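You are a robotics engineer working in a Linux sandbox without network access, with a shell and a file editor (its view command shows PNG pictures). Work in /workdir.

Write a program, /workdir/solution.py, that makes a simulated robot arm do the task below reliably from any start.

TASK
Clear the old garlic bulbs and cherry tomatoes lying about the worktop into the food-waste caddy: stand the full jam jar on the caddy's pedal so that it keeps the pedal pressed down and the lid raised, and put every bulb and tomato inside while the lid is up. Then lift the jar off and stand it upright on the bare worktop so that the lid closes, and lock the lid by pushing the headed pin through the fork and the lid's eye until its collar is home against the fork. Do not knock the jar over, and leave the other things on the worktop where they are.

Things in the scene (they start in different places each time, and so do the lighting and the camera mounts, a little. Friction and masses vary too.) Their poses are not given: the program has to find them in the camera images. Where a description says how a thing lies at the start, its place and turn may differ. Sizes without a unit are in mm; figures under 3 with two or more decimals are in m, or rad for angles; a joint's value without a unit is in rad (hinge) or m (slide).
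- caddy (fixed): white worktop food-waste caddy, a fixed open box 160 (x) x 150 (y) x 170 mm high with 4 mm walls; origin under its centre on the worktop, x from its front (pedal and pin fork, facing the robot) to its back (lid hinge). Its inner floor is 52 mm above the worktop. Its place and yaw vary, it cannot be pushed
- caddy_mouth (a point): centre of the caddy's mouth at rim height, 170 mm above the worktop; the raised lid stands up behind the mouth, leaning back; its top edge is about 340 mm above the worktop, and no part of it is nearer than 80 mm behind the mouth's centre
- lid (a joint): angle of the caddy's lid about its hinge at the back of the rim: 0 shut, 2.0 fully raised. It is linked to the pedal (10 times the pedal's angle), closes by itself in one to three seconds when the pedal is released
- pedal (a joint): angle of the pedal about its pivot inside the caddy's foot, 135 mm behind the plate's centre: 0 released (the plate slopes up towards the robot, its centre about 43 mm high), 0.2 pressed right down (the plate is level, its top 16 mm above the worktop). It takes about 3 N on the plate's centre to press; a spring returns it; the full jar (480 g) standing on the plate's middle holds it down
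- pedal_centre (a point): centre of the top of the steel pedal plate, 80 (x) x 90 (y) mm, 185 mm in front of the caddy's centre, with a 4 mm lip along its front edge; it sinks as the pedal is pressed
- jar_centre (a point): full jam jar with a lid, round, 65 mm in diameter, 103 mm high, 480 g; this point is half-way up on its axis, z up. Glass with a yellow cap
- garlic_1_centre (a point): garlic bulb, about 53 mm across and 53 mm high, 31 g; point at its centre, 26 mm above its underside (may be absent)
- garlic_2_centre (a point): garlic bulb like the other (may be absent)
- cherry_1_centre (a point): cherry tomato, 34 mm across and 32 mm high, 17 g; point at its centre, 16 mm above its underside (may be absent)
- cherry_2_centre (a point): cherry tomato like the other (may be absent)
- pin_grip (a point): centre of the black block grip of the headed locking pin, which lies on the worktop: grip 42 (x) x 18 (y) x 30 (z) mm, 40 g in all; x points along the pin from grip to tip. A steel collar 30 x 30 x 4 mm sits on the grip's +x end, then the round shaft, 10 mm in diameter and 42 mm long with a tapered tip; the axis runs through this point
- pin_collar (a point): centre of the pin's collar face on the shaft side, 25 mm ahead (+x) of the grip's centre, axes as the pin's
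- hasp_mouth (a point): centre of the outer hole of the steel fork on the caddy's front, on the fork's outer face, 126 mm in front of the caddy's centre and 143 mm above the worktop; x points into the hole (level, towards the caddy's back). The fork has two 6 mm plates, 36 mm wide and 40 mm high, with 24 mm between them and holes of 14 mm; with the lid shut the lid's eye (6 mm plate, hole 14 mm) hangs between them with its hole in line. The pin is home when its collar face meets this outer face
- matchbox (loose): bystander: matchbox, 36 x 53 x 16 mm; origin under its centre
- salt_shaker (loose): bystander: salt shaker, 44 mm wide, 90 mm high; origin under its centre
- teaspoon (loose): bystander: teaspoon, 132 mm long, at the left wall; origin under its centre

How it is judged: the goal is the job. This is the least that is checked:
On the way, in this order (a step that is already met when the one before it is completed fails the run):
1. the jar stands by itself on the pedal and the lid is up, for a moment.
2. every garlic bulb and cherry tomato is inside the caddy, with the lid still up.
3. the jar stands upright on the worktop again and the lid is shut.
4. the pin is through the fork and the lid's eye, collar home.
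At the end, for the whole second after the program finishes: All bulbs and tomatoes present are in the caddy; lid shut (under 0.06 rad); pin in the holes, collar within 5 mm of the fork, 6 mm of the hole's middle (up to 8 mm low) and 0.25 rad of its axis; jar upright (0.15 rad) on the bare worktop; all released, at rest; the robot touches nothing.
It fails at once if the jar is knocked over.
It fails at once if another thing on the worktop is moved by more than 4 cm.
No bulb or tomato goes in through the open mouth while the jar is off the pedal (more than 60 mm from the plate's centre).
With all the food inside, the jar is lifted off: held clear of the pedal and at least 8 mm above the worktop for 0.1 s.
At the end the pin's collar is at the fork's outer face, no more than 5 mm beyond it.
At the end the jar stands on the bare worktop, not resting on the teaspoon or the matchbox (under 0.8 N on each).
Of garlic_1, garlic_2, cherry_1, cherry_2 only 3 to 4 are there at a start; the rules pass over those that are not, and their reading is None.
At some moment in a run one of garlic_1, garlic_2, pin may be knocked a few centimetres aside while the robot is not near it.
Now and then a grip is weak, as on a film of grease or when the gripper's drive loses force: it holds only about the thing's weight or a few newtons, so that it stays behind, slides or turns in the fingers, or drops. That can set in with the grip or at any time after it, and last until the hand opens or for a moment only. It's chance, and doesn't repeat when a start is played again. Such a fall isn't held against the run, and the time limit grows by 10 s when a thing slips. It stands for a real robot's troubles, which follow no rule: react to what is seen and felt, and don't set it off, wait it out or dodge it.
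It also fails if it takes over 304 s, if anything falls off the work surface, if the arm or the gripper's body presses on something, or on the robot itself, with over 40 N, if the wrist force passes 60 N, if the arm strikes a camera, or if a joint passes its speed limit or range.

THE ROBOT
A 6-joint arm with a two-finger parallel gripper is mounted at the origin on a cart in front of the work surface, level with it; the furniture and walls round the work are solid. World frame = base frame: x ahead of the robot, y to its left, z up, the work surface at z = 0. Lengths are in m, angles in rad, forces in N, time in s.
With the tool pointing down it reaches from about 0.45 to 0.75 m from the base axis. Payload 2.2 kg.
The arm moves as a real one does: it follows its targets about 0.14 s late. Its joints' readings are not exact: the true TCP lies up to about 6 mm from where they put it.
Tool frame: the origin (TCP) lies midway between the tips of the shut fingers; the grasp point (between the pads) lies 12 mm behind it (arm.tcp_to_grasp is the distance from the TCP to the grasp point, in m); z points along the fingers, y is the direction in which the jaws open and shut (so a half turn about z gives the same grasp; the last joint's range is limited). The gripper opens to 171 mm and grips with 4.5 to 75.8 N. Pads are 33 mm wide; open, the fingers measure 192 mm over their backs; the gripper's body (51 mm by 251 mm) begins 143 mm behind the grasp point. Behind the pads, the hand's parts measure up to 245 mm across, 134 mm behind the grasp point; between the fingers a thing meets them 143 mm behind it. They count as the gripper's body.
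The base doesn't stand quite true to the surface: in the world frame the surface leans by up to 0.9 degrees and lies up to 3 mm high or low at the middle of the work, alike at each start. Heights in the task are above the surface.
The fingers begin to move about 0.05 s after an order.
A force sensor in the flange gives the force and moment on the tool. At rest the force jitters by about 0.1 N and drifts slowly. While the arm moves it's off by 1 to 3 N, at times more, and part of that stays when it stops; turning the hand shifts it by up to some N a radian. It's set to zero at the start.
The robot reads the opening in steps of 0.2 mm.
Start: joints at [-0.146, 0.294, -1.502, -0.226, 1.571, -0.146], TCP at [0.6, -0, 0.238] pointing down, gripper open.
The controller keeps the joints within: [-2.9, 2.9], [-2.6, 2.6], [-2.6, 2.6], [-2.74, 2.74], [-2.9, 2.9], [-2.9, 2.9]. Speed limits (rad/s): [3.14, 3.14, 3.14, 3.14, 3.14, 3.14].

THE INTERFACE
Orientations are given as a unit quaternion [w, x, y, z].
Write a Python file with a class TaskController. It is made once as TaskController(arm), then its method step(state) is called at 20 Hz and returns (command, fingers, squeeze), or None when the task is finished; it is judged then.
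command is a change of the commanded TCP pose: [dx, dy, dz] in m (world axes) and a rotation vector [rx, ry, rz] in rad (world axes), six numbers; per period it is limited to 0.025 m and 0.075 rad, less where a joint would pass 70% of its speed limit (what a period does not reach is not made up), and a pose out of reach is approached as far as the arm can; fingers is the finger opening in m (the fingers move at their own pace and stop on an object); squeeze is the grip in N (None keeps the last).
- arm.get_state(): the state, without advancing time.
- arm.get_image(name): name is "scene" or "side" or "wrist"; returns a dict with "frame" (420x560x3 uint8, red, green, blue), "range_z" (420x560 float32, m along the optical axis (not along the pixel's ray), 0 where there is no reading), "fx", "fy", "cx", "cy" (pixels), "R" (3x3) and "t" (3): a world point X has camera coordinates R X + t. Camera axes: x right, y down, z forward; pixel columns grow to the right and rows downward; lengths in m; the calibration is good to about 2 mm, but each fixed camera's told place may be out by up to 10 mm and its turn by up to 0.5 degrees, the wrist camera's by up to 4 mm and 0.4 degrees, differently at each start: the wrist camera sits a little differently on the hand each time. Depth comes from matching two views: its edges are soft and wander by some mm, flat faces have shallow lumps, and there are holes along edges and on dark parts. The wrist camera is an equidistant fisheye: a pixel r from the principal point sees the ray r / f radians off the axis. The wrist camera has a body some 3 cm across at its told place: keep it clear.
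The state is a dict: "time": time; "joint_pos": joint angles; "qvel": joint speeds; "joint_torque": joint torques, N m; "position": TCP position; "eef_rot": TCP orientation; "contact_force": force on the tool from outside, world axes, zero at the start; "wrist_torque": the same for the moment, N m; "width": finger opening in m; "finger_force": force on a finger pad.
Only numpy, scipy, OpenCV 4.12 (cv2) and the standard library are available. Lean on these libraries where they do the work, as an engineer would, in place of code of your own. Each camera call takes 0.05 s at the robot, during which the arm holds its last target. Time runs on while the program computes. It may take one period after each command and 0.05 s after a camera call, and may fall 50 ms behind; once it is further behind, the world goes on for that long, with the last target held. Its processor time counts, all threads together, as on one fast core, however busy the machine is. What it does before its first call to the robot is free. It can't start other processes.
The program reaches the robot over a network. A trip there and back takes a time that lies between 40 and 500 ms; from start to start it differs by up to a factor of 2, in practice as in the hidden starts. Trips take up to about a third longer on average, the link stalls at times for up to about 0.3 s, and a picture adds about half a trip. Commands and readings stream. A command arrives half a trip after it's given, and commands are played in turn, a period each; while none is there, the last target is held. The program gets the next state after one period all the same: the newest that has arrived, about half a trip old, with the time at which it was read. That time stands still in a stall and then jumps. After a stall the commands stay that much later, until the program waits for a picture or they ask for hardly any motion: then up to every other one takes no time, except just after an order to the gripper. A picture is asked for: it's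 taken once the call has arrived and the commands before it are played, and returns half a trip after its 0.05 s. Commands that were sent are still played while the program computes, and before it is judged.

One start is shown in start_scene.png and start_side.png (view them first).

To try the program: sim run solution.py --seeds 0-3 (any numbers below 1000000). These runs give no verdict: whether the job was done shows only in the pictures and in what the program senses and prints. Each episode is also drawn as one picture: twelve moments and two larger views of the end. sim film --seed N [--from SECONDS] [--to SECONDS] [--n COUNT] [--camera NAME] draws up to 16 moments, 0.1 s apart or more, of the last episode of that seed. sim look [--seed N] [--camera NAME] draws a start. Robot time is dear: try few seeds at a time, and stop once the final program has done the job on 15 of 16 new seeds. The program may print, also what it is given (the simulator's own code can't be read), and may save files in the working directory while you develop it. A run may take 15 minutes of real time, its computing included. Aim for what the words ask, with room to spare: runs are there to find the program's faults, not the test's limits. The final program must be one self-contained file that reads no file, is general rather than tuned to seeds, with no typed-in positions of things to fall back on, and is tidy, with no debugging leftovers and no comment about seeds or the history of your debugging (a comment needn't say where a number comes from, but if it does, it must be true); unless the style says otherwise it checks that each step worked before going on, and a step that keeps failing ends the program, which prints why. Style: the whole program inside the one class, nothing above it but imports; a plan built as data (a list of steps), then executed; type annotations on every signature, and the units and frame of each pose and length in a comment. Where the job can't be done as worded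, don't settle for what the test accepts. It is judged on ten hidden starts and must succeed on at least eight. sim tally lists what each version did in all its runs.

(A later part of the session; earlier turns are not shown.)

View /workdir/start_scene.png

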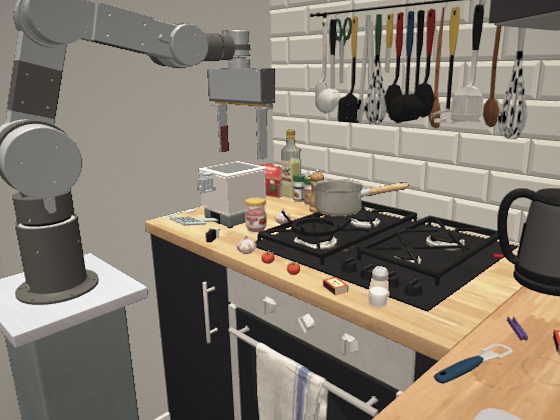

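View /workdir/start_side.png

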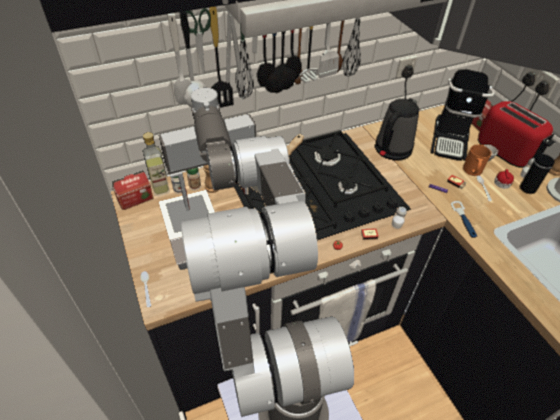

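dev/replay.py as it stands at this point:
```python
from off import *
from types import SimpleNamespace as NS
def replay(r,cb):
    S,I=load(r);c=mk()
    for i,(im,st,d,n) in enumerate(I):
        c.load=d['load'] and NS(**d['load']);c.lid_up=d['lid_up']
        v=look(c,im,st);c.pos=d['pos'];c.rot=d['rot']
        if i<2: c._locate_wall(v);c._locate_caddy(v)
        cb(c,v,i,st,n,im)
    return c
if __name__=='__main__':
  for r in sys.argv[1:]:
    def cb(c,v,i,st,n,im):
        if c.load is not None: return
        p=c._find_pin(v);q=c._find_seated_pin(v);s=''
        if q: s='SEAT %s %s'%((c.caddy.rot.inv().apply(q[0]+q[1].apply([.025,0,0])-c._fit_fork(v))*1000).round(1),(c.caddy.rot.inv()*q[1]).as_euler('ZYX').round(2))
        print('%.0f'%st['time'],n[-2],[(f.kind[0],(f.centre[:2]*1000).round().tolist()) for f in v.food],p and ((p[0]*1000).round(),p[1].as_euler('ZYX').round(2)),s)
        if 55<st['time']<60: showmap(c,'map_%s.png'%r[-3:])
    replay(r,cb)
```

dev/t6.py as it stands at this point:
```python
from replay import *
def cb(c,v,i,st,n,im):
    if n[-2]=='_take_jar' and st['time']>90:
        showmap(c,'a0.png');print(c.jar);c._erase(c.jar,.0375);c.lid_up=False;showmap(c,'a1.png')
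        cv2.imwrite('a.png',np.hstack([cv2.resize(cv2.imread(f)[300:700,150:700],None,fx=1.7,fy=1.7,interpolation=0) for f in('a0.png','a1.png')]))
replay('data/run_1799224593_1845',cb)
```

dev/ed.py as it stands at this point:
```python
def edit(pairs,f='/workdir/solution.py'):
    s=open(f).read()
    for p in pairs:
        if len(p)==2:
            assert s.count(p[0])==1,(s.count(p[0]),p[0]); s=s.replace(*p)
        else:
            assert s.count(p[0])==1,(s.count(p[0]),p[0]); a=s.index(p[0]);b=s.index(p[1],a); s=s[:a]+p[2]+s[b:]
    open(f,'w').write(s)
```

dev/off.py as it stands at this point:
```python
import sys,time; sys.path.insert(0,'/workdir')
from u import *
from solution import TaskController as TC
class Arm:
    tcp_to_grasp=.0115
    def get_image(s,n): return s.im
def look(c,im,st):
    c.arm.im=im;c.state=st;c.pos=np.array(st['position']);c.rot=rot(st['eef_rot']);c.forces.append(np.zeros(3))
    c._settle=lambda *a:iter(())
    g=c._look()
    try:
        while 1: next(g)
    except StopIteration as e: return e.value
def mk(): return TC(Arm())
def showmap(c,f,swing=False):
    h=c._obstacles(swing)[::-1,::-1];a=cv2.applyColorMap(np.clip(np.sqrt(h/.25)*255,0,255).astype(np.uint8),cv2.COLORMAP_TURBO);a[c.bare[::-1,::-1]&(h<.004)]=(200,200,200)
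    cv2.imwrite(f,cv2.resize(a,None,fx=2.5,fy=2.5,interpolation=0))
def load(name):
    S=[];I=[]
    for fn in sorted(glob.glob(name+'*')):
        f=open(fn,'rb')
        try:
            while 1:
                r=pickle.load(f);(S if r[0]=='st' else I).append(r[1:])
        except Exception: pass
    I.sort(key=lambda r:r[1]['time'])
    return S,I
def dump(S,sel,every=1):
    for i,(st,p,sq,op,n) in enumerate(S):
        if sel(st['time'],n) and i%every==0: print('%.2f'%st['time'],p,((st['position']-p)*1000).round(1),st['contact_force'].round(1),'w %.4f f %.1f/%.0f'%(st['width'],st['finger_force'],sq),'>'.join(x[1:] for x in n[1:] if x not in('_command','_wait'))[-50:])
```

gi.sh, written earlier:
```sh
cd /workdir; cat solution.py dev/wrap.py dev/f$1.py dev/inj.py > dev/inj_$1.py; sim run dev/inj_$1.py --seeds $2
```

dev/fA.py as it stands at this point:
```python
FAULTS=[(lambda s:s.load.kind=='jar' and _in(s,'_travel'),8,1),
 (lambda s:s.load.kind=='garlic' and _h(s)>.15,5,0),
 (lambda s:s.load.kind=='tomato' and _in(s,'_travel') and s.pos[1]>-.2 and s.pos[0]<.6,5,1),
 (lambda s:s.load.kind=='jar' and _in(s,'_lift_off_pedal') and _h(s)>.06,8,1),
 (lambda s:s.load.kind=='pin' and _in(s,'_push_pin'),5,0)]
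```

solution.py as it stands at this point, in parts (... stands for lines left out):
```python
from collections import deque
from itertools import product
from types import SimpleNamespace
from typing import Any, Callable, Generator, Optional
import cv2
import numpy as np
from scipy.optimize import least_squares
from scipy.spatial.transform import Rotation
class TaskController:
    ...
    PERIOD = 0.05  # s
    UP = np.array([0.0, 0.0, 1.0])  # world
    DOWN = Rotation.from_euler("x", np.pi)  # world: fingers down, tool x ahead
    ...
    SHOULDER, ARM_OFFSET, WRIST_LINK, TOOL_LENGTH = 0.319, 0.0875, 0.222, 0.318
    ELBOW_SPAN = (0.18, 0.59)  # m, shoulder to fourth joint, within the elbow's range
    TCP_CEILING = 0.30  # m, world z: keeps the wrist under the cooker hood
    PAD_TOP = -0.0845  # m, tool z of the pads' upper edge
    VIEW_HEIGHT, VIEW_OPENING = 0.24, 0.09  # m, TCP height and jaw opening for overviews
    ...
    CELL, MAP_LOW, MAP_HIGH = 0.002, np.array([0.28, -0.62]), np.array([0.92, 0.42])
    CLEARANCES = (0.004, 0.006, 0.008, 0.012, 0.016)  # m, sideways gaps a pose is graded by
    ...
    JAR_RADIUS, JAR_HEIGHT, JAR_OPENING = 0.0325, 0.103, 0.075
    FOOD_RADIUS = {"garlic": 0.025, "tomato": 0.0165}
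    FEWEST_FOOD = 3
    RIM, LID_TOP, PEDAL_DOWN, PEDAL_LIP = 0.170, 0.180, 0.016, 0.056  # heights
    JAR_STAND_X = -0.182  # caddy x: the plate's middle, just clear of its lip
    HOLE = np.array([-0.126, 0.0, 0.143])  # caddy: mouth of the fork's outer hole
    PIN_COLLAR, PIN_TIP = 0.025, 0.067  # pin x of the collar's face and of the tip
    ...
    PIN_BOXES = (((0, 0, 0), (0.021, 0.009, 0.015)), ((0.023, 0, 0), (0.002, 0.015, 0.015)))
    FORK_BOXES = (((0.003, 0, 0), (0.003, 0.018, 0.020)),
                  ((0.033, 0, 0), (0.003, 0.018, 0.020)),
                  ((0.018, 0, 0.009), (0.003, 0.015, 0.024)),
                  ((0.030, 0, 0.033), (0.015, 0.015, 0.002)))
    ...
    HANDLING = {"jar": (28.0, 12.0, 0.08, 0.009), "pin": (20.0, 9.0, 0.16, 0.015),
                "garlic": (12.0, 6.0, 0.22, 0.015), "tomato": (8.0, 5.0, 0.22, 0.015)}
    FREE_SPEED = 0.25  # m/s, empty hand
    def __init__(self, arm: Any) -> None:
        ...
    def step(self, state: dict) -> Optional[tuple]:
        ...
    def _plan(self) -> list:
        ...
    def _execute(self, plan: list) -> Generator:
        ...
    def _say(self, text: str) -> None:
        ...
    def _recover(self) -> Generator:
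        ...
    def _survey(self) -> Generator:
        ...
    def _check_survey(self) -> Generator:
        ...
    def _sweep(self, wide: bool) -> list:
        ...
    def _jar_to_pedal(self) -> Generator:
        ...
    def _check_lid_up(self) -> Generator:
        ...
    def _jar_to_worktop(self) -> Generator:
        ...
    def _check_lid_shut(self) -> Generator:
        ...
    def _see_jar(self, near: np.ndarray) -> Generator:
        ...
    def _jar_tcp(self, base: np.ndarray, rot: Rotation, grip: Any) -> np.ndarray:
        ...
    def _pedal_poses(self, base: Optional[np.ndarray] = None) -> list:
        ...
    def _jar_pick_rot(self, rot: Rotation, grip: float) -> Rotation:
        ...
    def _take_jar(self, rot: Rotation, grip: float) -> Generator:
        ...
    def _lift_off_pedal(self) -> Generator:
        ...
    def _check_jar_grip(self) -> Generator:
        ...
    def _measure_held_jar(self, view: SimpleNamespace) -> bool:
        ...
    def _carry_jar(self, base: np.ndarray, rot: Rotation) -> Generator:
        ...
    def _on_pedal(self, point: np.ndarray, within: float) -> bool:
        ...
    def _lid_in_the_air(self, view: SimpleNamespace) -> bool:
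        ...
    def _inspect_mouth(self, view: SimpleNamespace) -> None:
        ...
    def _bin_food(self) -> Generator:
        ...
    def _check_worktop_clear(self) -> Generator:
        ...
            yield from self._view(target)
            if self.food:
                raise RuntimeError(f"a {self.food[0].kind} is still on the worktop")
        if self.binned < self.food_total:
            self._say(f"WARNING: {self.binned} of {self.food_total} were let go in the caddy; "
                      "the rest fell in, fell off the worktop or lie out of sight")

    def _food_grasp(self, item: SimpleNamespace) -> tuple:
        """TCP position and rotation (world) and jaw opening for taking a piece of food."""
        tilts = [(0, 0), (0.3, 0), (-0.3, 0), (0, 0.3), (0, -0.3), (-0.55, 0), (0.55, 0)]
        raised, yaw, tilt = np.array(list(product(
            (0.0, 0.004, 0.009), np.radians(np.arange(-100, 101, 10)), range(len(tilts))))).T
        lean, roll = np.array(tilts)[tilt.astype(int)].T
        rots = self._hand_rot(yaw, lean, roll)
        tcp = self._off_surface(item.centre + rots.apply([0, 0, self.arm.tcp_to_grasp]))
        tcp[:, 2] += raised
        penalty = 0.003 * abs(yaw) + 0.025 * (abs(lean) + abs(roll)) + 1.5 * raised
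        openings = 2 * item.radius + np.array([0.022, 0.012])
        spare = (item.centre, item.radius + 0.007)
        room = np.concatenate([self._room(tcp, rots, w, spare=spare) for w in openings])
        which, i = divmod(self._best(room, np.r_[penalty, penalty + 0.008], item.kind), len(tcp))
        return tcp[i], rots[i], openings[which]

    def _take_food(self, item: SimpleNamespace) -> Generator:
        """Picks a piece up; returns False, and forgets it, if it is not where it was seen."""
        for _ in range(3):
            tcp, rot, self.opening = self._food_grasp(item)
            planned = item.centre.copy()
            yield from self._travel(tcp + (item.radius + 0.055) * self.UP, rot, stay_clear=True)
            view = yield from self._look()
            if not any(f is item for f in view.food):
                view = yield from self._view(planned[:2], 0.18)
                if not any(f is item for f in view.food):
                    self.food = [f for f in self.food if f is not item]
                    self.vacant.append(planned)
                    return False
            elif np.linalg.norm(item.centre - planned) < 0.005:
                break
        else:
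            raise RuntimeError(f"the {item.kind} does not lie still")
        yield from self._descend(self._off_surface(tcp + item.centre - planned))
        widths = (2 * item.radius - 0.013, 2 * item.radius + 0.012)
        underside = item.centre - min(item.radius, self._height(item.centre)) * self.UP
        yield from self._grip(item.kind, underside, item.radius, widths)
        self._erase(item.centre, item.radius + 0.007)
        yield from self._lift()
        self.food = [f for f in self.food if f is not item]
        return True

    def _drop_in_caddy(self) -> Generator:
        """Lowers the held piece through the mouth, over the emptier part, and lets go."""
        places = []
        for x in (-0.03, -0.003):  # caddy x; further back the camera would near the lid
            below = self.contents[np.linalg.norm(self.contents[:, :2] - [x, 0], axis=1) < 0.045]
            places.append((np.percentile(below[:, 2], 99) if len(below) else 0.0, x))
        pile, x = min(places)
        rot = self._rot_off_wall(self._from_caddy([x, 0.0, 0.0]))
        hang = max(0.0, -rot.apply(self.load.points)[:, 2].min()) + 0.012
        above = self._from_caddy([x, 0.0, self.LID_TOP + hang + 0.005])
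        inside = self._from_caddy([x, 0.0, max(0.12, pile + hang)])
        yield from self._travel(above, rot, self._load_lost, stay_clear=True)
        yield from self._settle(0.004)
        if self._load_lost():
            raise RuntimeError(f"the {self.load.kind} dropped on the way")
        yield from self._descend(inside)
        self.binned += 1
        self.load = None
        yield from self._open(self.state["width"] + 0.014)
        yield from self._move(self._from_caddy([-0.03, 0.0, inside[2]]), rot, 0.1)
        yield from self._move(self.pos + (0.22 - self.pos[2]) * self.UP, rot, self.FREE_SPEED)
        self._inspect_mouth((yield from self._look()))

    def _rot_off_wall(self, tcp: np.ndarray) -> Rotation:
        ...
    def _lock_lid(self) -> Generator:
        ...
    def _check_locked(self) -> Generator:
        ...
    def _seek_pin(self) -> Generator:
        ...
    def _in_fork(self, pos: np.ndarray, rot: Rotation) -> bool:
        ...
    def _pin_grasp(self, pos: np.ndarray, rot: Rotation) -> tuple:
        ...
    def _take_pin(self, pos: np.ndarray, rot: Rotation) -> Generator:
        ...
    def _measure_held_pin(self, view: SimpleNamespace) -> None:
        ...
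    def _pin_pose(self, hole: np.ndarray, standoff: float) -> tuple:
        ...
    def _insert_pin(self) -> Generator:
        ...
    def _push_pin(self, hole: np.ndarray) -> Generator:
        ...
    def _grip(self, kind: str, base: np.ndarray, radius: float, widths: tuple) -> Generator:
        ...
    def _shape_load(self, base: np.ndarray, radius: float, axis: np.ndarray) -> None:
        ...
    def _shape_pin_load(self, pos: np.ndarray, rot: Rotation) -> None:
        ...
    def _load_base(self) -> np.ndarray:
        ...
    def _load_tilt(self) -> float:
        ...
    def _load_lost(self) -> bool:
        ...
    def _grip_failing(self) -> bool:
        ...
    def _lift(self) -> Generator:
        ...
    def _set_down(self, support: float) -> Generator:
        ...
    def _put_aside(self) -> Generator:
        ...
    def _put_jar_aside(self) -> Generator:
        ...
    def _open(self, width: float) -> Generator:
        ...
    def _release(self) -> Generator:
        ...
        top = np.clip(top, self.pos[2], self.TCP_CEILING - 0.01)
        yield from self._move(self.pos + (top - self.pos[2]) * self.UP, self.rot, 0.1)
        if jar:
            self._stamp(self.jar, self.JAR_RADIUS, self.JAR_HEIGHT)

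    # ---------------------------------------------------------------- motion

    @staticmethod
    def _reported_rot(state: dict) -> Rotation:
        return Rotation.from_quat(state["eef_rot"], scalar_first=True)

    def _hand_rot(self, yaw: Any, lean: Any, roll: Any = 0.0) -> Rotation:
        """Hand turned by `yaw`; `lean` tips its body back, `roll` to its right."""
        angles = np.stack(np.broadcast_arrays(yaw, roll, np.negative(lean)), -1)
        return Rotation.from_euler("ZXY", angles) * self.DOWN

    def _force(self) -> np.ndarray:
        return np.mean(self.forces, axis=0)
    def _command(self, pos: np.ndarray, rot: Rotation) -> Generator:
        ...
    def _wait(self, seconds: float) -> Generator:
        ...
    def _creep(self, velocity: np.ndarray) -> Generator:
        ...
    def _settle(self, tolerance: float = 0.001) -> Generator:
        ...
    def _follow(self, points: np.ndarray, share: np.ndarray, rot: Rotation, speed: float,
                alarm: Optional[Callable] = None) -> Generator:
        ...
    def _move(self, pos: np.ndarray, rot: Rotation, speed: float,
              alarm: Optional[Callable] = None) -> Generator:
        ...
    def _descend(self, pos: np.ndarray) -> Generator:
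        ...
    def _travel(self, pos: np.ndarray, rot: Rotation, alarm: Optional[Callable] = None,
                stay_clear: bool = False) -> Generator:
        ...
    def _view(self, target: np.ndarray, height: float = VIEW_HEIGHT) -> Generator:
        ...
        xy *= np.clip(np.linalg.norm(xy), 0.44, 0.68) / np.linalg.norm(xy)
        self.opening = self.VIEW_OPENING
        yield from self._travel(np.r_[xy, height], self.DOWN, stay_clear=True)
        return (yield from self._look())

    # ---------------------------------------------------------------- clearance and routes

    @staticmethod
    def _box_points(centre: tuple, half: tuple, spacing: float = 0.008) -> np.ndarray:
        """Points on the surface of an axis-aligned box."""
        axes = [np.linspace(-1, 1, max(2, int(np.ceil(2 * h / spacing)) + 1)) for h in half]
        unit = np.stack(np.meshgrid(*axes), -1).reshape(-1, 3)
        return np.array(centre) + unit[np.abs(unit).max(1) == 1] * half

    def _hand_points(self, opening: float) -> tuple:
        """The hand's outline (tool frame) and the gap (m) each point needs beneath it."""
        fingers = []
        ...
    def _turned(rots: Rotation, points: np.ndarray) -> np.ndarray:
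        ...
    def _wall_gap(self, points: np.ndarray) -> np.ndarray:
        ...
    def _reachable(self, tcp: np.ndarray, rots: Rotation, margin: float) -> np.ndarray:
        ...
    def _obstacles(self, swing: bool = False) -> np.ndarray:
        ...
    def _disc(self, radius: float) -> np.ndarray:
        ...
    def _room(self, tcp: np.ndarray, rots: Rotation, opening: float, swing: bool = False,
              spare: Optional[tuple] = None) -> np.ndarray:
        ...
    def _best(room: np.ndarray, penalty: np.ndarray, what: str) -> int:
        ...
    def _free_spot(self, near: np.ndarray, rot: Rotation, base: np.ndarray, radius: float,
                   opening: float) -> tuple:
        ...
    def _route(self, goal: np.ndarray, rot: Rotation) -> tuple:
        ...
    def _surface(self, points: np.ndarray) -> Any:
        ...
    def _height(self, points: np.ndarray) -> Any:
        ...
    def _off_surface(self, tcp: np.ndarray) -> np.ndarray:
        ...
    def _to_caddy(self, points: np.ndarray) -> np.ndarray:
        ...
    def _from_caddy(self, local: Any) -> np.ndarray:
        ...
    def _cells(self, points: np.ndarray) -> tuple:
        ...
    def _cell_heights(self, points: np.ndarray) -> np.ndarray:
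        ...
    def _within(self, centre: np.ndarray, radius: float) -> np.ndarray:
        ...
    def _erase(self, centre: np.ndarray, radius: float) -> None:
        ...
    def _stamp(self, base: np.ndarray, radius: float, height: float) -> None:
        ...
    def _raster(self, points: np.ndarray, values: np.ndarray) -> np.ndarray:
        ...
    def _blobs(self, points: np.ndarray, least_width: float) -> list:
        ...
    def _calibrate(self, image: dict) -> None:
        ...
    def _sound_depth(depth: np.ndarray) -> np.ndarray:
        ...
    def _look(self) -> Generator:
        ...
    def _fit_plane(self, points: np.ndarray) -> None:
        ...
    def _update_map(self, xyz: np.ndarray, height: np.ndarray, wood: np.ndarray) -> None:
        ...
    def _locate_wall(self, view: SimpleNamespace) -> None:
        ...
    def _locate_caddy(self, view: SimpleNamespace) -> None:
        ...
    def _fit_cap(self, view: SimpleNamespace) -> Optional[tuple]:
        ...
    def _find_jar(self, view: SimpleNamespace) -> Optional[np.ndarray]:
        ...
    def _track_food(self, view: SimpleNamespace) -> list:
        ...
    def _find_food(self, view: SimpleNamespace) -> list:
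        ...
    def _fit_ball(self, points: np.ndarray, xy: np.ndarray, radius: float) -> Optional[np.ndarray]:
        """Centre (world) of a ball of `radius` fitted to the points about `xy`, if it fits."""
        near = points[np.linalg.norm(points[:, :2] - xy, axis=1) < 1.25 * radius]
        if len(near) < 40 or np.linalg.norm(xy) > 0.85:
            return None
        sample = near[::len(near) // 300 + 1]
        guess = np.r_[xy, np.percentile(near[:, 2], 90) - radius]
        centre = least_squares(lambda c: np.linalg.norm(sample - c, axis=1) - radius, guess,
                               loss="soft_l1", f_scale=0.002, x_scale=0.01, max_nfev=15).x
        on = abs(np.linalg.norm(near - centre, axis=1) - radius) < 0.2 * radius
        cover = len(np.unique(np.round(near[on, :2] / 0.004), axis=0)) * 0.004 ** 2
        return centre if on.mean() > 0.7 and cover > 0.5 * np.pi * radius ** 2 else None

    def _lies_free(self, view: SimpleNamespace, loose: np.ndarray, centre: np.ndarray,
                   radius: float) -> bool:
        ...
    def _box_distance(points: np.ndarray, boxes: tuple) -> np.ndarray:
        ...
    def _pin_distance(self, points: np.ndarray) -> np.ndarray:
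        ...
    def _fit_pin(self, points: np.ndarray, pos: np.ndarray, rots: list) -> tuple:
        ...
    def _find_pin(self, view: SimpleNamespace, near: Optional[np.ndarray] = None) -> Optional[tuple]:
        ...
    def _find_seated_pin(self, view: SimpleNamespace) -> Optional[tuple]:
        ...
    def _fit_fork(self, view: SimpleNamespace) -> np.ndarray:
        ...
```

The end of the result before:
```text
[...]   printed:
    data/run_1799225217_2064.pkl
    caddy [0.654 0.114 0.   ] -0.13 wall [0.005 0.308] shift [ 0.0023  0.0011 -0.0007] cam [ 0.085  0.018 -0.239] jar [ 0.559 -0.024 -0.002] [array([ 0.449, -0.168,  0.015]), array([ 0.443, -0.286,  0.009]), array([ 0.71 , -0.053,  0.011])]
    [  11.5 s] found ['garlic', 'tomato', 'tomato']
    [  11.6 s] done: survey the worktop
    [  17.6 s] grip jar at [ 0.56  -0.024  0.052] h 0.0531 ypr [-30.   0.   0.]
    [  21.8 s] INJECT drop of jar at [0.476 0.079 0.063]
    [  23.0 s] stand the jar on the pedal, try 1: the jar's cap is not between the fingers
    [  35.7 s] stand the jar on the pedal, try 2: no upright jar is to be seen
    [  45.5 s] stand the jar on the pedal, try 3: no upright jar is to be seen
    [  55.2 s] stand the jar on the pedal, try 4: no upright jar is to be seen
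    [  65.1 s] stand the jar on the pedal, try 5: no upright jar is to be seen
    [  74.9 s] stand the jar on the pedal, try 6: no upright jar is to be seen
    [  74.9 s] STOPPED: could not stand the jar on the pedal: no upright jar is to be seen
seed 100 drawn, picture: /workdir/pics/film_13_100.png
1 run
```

```bash
cd /workdir; sim film --seed 100 --from 21.6 --to 24 --n 12 --camera wrist; cat > dev/t6.py <<'E'
from replay import *
def cb(c,v,i,st,n,im):
    print('%.1f'%st['time'],n[-2],[(f.kind[0],(f.centre*1000).round().tolist()) for f in v.food])
    if 40<st['time']<42: showmap(c,'a0.png')
    if 68<st['time']<71: showmap(c,'a1.png')
c=replay('data/run_1799224902',cb)
cv2.imwrite('a.png',np.hstack([cv2.imread(f)[:700,100:1000] for f in('a0.png','a1.png')]))
E
python3 dev/t6.py
```

View /workdir/a.png

View /workdir/pics/film_13_100.png

```text
picture: /workdir/pics/part_0_100.png
0.0 _survey []
2.8 _view [('g', [449.0, -181.0, 17.0]), ('g', [699.0, -63.0, 17.0]), ('t', [438.0, -422.0, 8.0]), ('t', [451.0, -270.0, 10.0])]
4.8 _view [('g', [698.0, -63.0, 18.0]), ('t', [439.0, -422.0, 8.0]), ('t', [450.0, -271.0, 10.0])]
7.2 _view [('g', [447.0, -180.0, 17.0]), ('g', [698.0, -61.0, 18.0]), ('t', [437.0, -419.0, 8.0]), ('t', [449.0, -269.0, 10.0])]
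9.2 _view [('g', [448.0, -180.0, 16.0]), ('g', [698.0, -61.0, 17.0]), ('t', [438.0, -421.0, 7.0]), ('t', [450.0, -269.0, 9.0])]
11.0 _view [('g', [449.0, -182.0, 16.0]), ('g', [700.0, -63.0, 17.0]), ('t', [438.0, -421.0, 8.0]), ('t', [450.0, -268.0, 9.0])]
12.9 _view [('g', [448.0, -181.0, 16.0]), ('g', [698.0, -62.0, 17.0]), ('t', [437.0, -421.0, 8.0]), ('t', [450.0, -269.0, 9.0])]
14.7 _take_jar [('g', [449.0, -181.0, 16.0]), ('g', [699.0, -62.0, 18.0]), ('t', [438.0, -420.0, 8.0]), ('t', [451.0, -269.0, 9.0])]
18.2 _check_jar_grip []
19.2 _check_jar_grip []
19.6 _put_jar_aside []
24.0 _view [('g', [448.0, -181.0, 16.0]), ('g', [698.0, -63.0, 18.0]), ('t', [438.0, -421.0, 8.0]), ('t', [450.0, -269.0, 9.0])]
25.8 _take_jar [('g', [449.0, -181.0, 16.0]), ('g', [451.0, 91.0, 19.0]), ('g', [699.0, -62.0, 18.0]), ('t', [438.0, -421.0, 8.0]), ('t', [451.0, -269.0, 10.0])]
29.3 _check_jar_grip []
33.4 _check_jar_grip []
41.4 _view [('g', [449.0, -182.0, 16.0]), ('g', [661.0, -81.0, 17.0]), ('t', [440.0, -420.0, 8.0]), ('t', [452.0, -270.0, 9.0])]
44.2 _take_food [('g', [661.0, -83.0, 17.0])]
46.3 _view [('g', [661.0, -82.0, 18.0]), ('t', [438.0, -421.0, 9.0]), ('t', [450.0, -271.0, 11.0])]
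48.9 _take_food [('g', [450.0, -181.0, 16.0]), ('g', [662.0, -80.0, 18.0]), ('t', [440.0, -420.0, 7.0]), ('t', [451.0, -269.0, 10.0])]
59.7 _take_food [('g', [449.0, -181.0, 16.0]), ('g', [518.0, 72.0, 22.0]), ('t', [438.0, -420.0, 8.0]), ('t', [450.0, -268.0, 10.0])]
69.8 _drop_in_caddy [('t', [441.0, -423.0, 9.0]), ('t', [451.0, -270.0, 11.0])]
73.0 _take_food [('t', [438.0, -420.0, 8.0]), ('t', [450.0, -269.0, 10.0])]
82.5 _take_food [('t', [439.0, -421.0, 8.0]), ('t', [467.0, -190.0, 10.0])]
93.4 _drop_in_caddy [('t', [468.0, -189.0, 11.0])]
96.1 _take_food [('g', [518.0, 72.0, 22.0]), ('t', [468.0, -188.0, 10.0])]
106.3 _drop_in_caddy []
```

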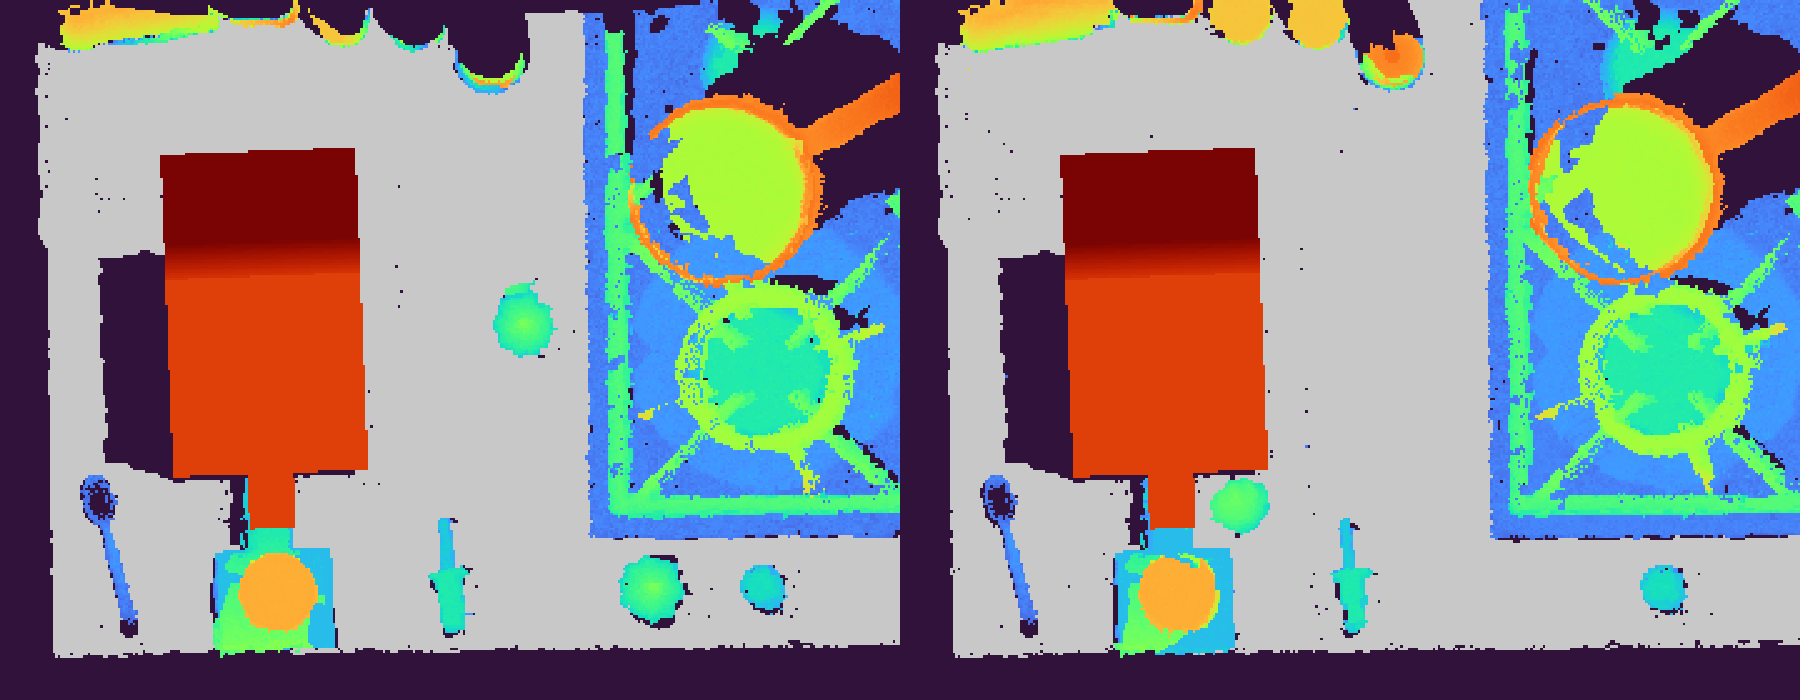

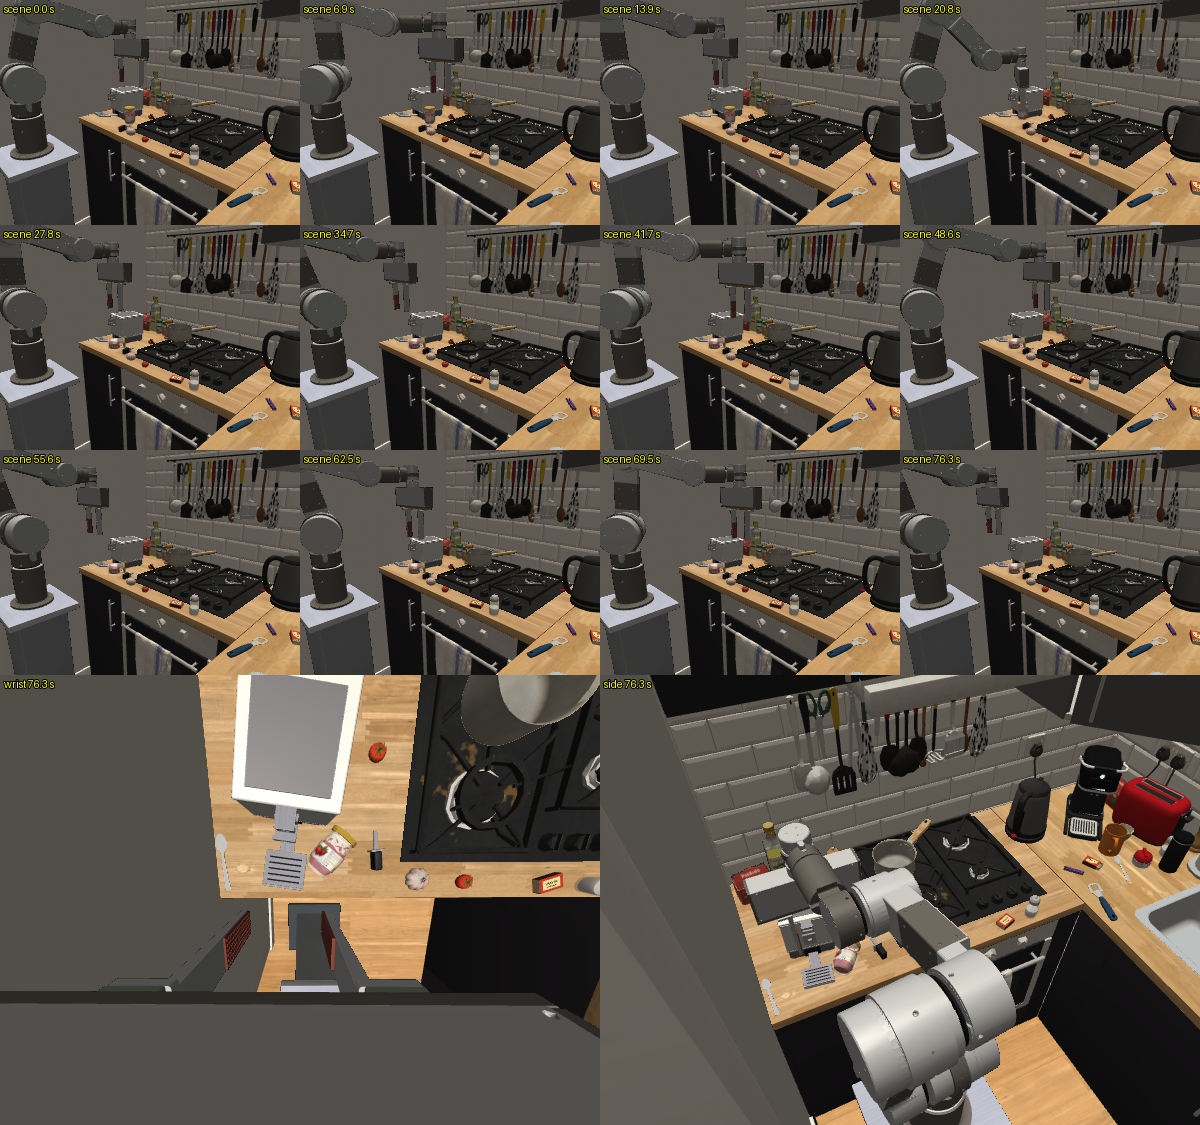

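```bash
cd /workdir/dev; python3 - <<'E'
from ed import edit
edit([
('''        return centre if on.mean() > 0.7 and cover > 0.5 * np.pi * radius ** 2 else None
''','''        if on.mean() < 0.7 or cover < 0.5 * np.pi * radius ** 2:
            return None
        bulge = np.sqrt(np.linalg.eigvalsh(np.cov(near[on].T))[0])  # m, spread off a plane
        return centre if bulge > 0.09 * radius else None
'''),
('    def _food_grasp(','        yield from self._descend(self._off_surface(tcp + item','''    def _food_grasp(self, item: SimpleNamespace) -> Optional[tuple]:
        """TCP position and rotation (world) and jaw opening for taking a piece of food.

        Plain grips are tried first, then tilted, off-centre ones for a piece in a corner.
        """
        plain = ((0.0, 0.004, 0.009), (0.0, -0.3, 0.3), (0.0,), (0.0,))
        cramped = ((0.0, 0.005, 0.01), (0.0, -0.3, 0.3, -0.55, 0.55), (0.0, -0.3, 0.3),
                   (0.0, -0.009, 0.009))
        spare = (item.centre, item.radius + 0.007)
        for choices, slack in ((plain, 0.022), (plain, 0.013), (cramped, 0.013)):
            yaw, raised, lean, roll, aside = np.array(list(product(
                np.radians(np.arange(-100, 101, 10)), *choices))).T
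            rots = self._hand_rot(yaw, lean, roll)
            tcp = self._off_surface(
                item.centre + rots.apply(np.c_[aside, 0 * aside, 0 * aside + self.arm.tcp_to_grasp]))
            tcp[:, 2] += raised
            opening = 2 * item.radius + slack
            room = self._room(tcp, rots, opening, spare=spare)
            if room.any():
                penalty = (0.003 * abs(yaw) + 0.025 * (abs(lean) + abs(roll)) + 1.5 * raised
                           + 0.8 * abs(aside))
                i = self._best(room, penalty, item.kind)
                return tcp[i], rots[i], opening
        return None

    def _take_food(self, item: SimpleNamespace) -> Generator:
        """Picks a piece up; returns False, and forgets it, if it is not where it was seen."""
        for _ in range(3):
            grasp, planned = self._food_grasp(item), item.centre.copy()
            if grasp is not None:
                tcp, rot, self.opening = grasp
                yield from self._travel(tcp + (item.radius + 0.055) * self.UP, rot, stay_clear=True)
                if self._shows((yield from self._look()), item):
                    if np.linalg.norm(item.centre - planned) < 0.005:
                        break
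                    continue
            if not self._shows((yield from self._view(planned[:2], 0.18)), item):
                self.food = [f for f in self.food if f is not item]
                self.vacant.append(planned)
                return False
            if grasp is not None and np.linalg.norm(item.centre - planned) < 0.004:
                self.opening = grasp[2]
                yield from self._travel(tcp + (item.radius + 0.055) * self.UP, rot, stay_clear=True)
                break
        else:
            raise RuntimeError(f"there is no way to grip the {item.kind}")
'''),
('''    def _drop_in_caddy(''','''    @staticmethod
    def _shows(view: SimpleNamespace, item: SimpleNamespace) -> bool:
        return any(f is item for f in view.food)

    def _drop_in_caddy('''),
])
E
cd ..; cat > dev/t6.py <<'E'
from replay import *
def cb(c,v,i,st,n,im):
    if 25<st['time']<26: print([(f.kind[0],(f.centre*1000).round().tolist()) for f in v.food])
c=replay('data/run_1799224902',cb)
def g(cen,k):
    it=NS(kind=k,radius=c.FOOD_RADIUS[k],centre=np.array(cen));t=time.time();r=c._food_grasp(it)
    print(k,c._to_caddy(it.centre),r and ((r[0]-it.centre),np.degrees((r[1]*c.DOWN.inv()).as_euler('ZXY')).round()),round(time.time()-t,2))
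g([.518,.072,.022],'garlic');c._erase(np.array([.518,.072,0]),.035)
for k,r in(('garlic',.026),('tomato',.017)):
    for p in[(0,-.075-r),(.06,-.075-r),(-.06,-.075-r),(-.08-r,-.06),(-.08-r,-.09),(-.13,-.05),(-.185,-.045-r),(.14,-.05)]:
        g(c._from_caddy([*p,r*.7]),k)
E
python3 dev/t6.py; cat > dev/weak.py <<'E'
from off import *
for r in sorted(set(f.split('.pkl')[0] for f in glob.glob('data/run_*'))):
    if len(sys.argv)>1 and r<sys.argv[1]: continue
    S,I=load(r);last=-9;held=0
    for k,(st,p,sq,op,n) in enumerate(S):
        held=held+1 if op==0 else 0
        if held>14 and st['finger_force']<.7*min(sq,S[k-10][2]) and st['width']>.012:
            if st['time']-last>1: print(r,round(st['time'],1),round(st['finger_force'],1),sq,n[1:4])
            last=st['time']
E
python3 dev/weak.py
```

```text
[('g', [449.0, -181.0, 16.0]), ('g', [699.0, -62.0, 18.0]), ('t', [438.0, -421.0, 8.0]), ('t', [451.0, -269.0, 10.0])]
garlic [-0.1085 -0.0507  0.0215] None 0.64
garlic [ 0.     -0.101   0.0182] (array([ 0.    , -0.0052, -0.0062]), array([-90.,   0.,  17.])) 0.23
garlic [ 0.06   -0.101   0.0182] (array([ 0.    , -0.0052, -0.0062]), array([-90.,   0.,  17.])) 0.18
garlic [-0.06   -0.101   0.0182] (array([ 0.0006,  0.0033, -0.007 ]), array([ 80.,   0., -17.])) 0.02
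garlic [-0.106  -0.06    0.0182] None 0.17
garlic [-0.106  -0.09    0.0182] (array([ 0.0032,  0.0012, -0.007 ]), array([ 20.,   0., -17.])) 0.02
garlic [-0.13   -0.05    0.0182] None 0.17
garlic [-0.185  -0.071   0.0182] (array([ 0.    ,  0.0034, -0.007 ]), array([-90.,   0.,  17.])) 0.02
garlic [ 0.14   -0.05    0.0182] None 0.17
tomato [-0.     -0.092   0.0119] None 0.18
tomato [ 0.06   -0.092   0.0119] None 0.18
tomato [-0.06   -0.092   0.0119] None 0.17
tomato [-0.097  -0.06    0.0119] None 0.17
tomato [-0.097  -0.09    0.0119] (array([ 0.0026,  0.0022, -0.0009]), array([ 40.,   0., -17.])) 0.02
tomato [-0.13   -0.05    0.0119] (array([ 0.0003, -0.0016,  0.0051]), array([-80.,  -0.,  32.])) 0.16
tomato [-0.185  -0.062   0.0119] (array([ 0.    , -0.0052,  0.0051]), array([-90.,   0.,  17.])) 0.17
tomato [ 0.14   -0.05    0.0119] None 0.17
data/run_1799224593_1849 44.4 5.3 8.0 ['_bin_food', '_drop_in_caddy', '_descend']
data/run_1799224902_2022 54.6 4.4 12.0 ['_bin_food', '_drop_in_caddy', '_travel']
```

```bash
cd /workdir/dev; python3 - <<'E'
from ed import edit
edit([('(0.0, -0.009, 0.009))','(0.0, -0.007, 0.007, -0.013, 0.013))')])
E
cd ..; python3 dev/t6.py | grep tomato
cat > dev/fA.py <<'E'
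FAULTS=[(lambda s:s.load.kind=='jar' and _in(s,'_lift_off_pedal') and _h(s)>.06,8,1),
 (lambda s:s.load.kind=='pin' and _in(s,'_push_pin'),5,0)]
E
cat > dev/fB.py <<'E'
FAULTS=[(lambda s:s.load.kind=='jar' and _in(s,'_travel') and _h(s)>.035,8,0),
 (lambda s:s.load.kind=='pin' and _h(s)>.09,5,1),(lambda s:s.load.kind=='pin' and _in(s,'_push_pin') and s._to_caddy(s._load_base())[0]>-.16,25,0)]
E
bash dev/gi.sh A 13 > /tmp/A.txt 2>&1 ; bash dev/gi.sh B 9 > /tmp/B.txt 2>&1 ; cat /tmp/[AB].txt
```

```text
tomato [-0.     -0.092   0.0119] (array([ 0.   , -0.009,  0.   ]), array([-90.,   0.,  17.])) 0.24
tomato [ 0.06   -0.092   0.0119] (array([ 0.   , -0.009,  0.   ]), array([-90.,   0.,  17.])) 0.25
tomato [-0.06   -0.092   0.0119] (array([ 0.   , -0.009,  0.   ]), array([-90.,   0.,  17.])) 0.25
tomato [-0.097  -0.06    0.0119] (array([-0.0089, -0.0016,  0.0001]), array([ 10.,  -0., -17.])) 0.24
tomato [-0.097  -0.09    0.0119] (array([ 0.0026,  0.0022, -0.0009]), array([ 40.,   0., -17.])) 0.02
tomato [-0.13   -0.05    0.0119] (array([ 0.0009, -0.005 ,  0.0001]), array([-80.,  -0.,  32.])) 0.24
tomato [-0.185  -0.062   0.0119] (array([-0.0064, -0.0044,  0.0051]), array([60., 17.,  0.])) 0.24
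tomato [ 0.14   -0.05    0.0119] None 0.24
seed 13: ran (312.37 s, 27.76 s of it while the program computed)
  peaks (forces smoothed over 0.04 s; joint_speed as a share of its limit): {'wrist_N': 30.38, 'joint_speed': 0.35}
  printed:
    data/run_1799225389_2192.pkl
    caddy [0.661 0.199 0.   ] -0.06 wall [0.007 0.306] shift [-0.0003 -0.0014  0.001 ] cam [ 0.082  0.015 -0.237] jar [ 0.642 -0.058 -0.   ] [array([ 0.448, -0.372,  0.016]), array([ 0.45 , -0.28 ,  0.016]), array([ 0.446, -0.121,  0.011]), array([ 0.71 , -0.018,  0.013])]
    [  11.9 s] found ['garlic', 'garlic', 'tomato', 'tomato']
    [  12.0 s] done: survey the worktop
    [  18.5 s] grip jar at [ 0.645 -0.058  0.053] h 0.0536 ypr [ 40.   0. -20.]
    [  33.4 s] done: stand the jar on the pedal
    [  38.3 s] grip tomato at [ 0.712 -0.018  0.008] h 0.0070 ypr [-50.   0.   0.]
    [  51.1 s] grip tomato at [ 0.446 -0.121  0.006] h 0.0073 ypr [ 0.  0. -0.]
    [  64.7 s] grip garlic at [ 0.461 -0.216  0.01 ] h 0.0119 ypr [ 0.  0. -0.]
    [  82.1 s] grip garlic at [ 0.448 -0.371  0.004] h 0.0070 ypr [-0.  0.  0.]
    [  99.8 s] done: bin the food
    [ 104.8 s] grip jar at [0.484 0.203 0.07 ] h 0.0695 ypr [ 40.   0. -20.]
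    [ 107.4 s] INJECT drop of jar at [0.482 0.2   0.062]
    [ 108.3 s] stand the jar on the worktop, try 1: the grip on the jar is weak
    [ 116.3 s] grip jar at [0.499 0.186 0.055] h 0.0542 ypr [ 35.   0. -15.]
    [ 134.1 s] done: stand the jar on the worktop
    [ 140.9 s] grip pin at [ 0.481 -0.048  0.007] h 0.0071 ypr [-20.   0.   0.]
    [ 146.8 s] INJECT drop of pin at [0.452 0.213 0.144]
    [ 147.3 s] the pin slipped out of the fingers
    [ 148.2 s] pin the lid, try 1: the pin dropped on the way
    [ 177.0 s] grip pin at [0.908 0.069 0.095] h 0.0932 ypr [-95.  22.  -0.]
    [ 182.9 s] pin the lid, try 2: the pin dropped on the way
    [ 201.1 s] pin the lid, try 3: there is no room for the hand at the pin
    [ 226.5 s] grip pin at [0.908 0.07  0.095] h 0.0932 ypr [-94.  22.   0.]
    [ 232.4 s] pin the lid, try 4: the pin dropped on the way
    [ 258.9 s] pin the lid, try 5: the pin is not to be seen
    [ 287.5 s] grip pin at [0.908 0.07  0.095] h 0.0931 ypr [-94.  22.   0.]
    [ 290.8 s] pin the lid, try 6: the pin is not where it should be in the hand
    [ 290.8 s] while putting the load down: there is no free spot on the worktop
    [ 305.5 s] grip pin at [0.907 0.07  0.095] h 0.0932 ypr [-92.  22.  -0.]
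    [ 308.8 s] pin the lid, try 7: there is no clear route
    [ 308.8 s] while putting the load down: there is no free spot on the worktop
    [ 310.9 s] STOPPED: could not pin the lid: there is no clear route
seed 13 drawn, picture: /workdir/pics/film_14_13.png
1 run
seed 9: ran (135.33 s, 5.74 s of it while the program computed)
  peaks (forces smoothed over 0.04 s; joint_speed as a share of its limit): {'wrist_N': 16.08, 'joint_speed': 0.28}
  printed:
    data/run_1799226052_2218.pkl
    caddy [0.643 0.112 0.   ] 0.093 wall [0.008 0.307] shift [-0.0003 -0.001   0.0003] cam [ 0.082  0.016 -0.238] jar [ 0.562 -0.047 -0.001] [array([ 0.448, -0.268,  0.016]), array([ 0.701, -0.062,  0.018]), array([ 0.442, -0.12 ,  0.011]), array([ 0.448, -0.339,  0.008])]
    [  10.5 s] found ['garlic', 'garlic', 'tomato', 'tomato']
    [  10.6 s] done: survey the worktop
    [  15.8 s] grip jar at [ 0.562 -0.048  0.052] h 0.0529 ypr [-20.   0.   0.]
    [  17.9 s] INJECT drop of jar at [ 0.549 -0.038  0.035]
    [  20.1 s] stand the jar on the pedal, try 1: the jar slid in the fingers
    [  32.4 s] grip jar at [ 0.553 -0.035  0.052] h 0.0528 ypr [-50.   0.   0.]
    [  45.5 s] done: stand the jar on the pedal
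    [  50.9 s] grip garlic at [ 0.701 -0.062  0.007] h 0.0070 ypr [-60.   0.   0.]
    [  63.0 s] grip tomato at [ 0.443 -0.119  0.006] h 0.0077 ypr [20.  0.  0.]
    [  75.4 s] grip garlic at [ 0.449 -0.268  0.005] h 0.0073 ypr [-0.  0.  0.]
    [  88.5 s] grip tomato at [ 0.447 -0.341  0.004] h 0.0076 ypr [20.  0.  0.]
    [ 104.3 s] done: bin the food
    [ 108.6 s] grip jar at [0.465 0.095 0.054] h 0.0539 ypr [-20.   0.   0.]
    [ 123.6 s] done: stand the jar on the worktop
    [ 125.8 s] pin the lid, try 1: there is no room for the hand at the pin
    [ 128.3 s] pin the lid, try 2: there is no room for the hand at the pin
    [ 129.3 s] pin the lid, try 3: there is no room for the hand at the pin
    [ 130.4 s] pin the lid, try 4: there is no room for the hand at the pin
    [ 131.2 s] pin the lid, try 5: there is no room for the hand at the pin
    [ 132.2 s] pin the lid, try 6: there is no room for the hand at the pin
    [ 133.2 s] pin the lid, try 7: there is no room for the hand at the pin
    [ 133.2 s] STOPPED: could not pin the lid: there is no room for the hand at the pin
seed 9 drawn, picture: /workdir/pics/film_15_9.png
1 run
```

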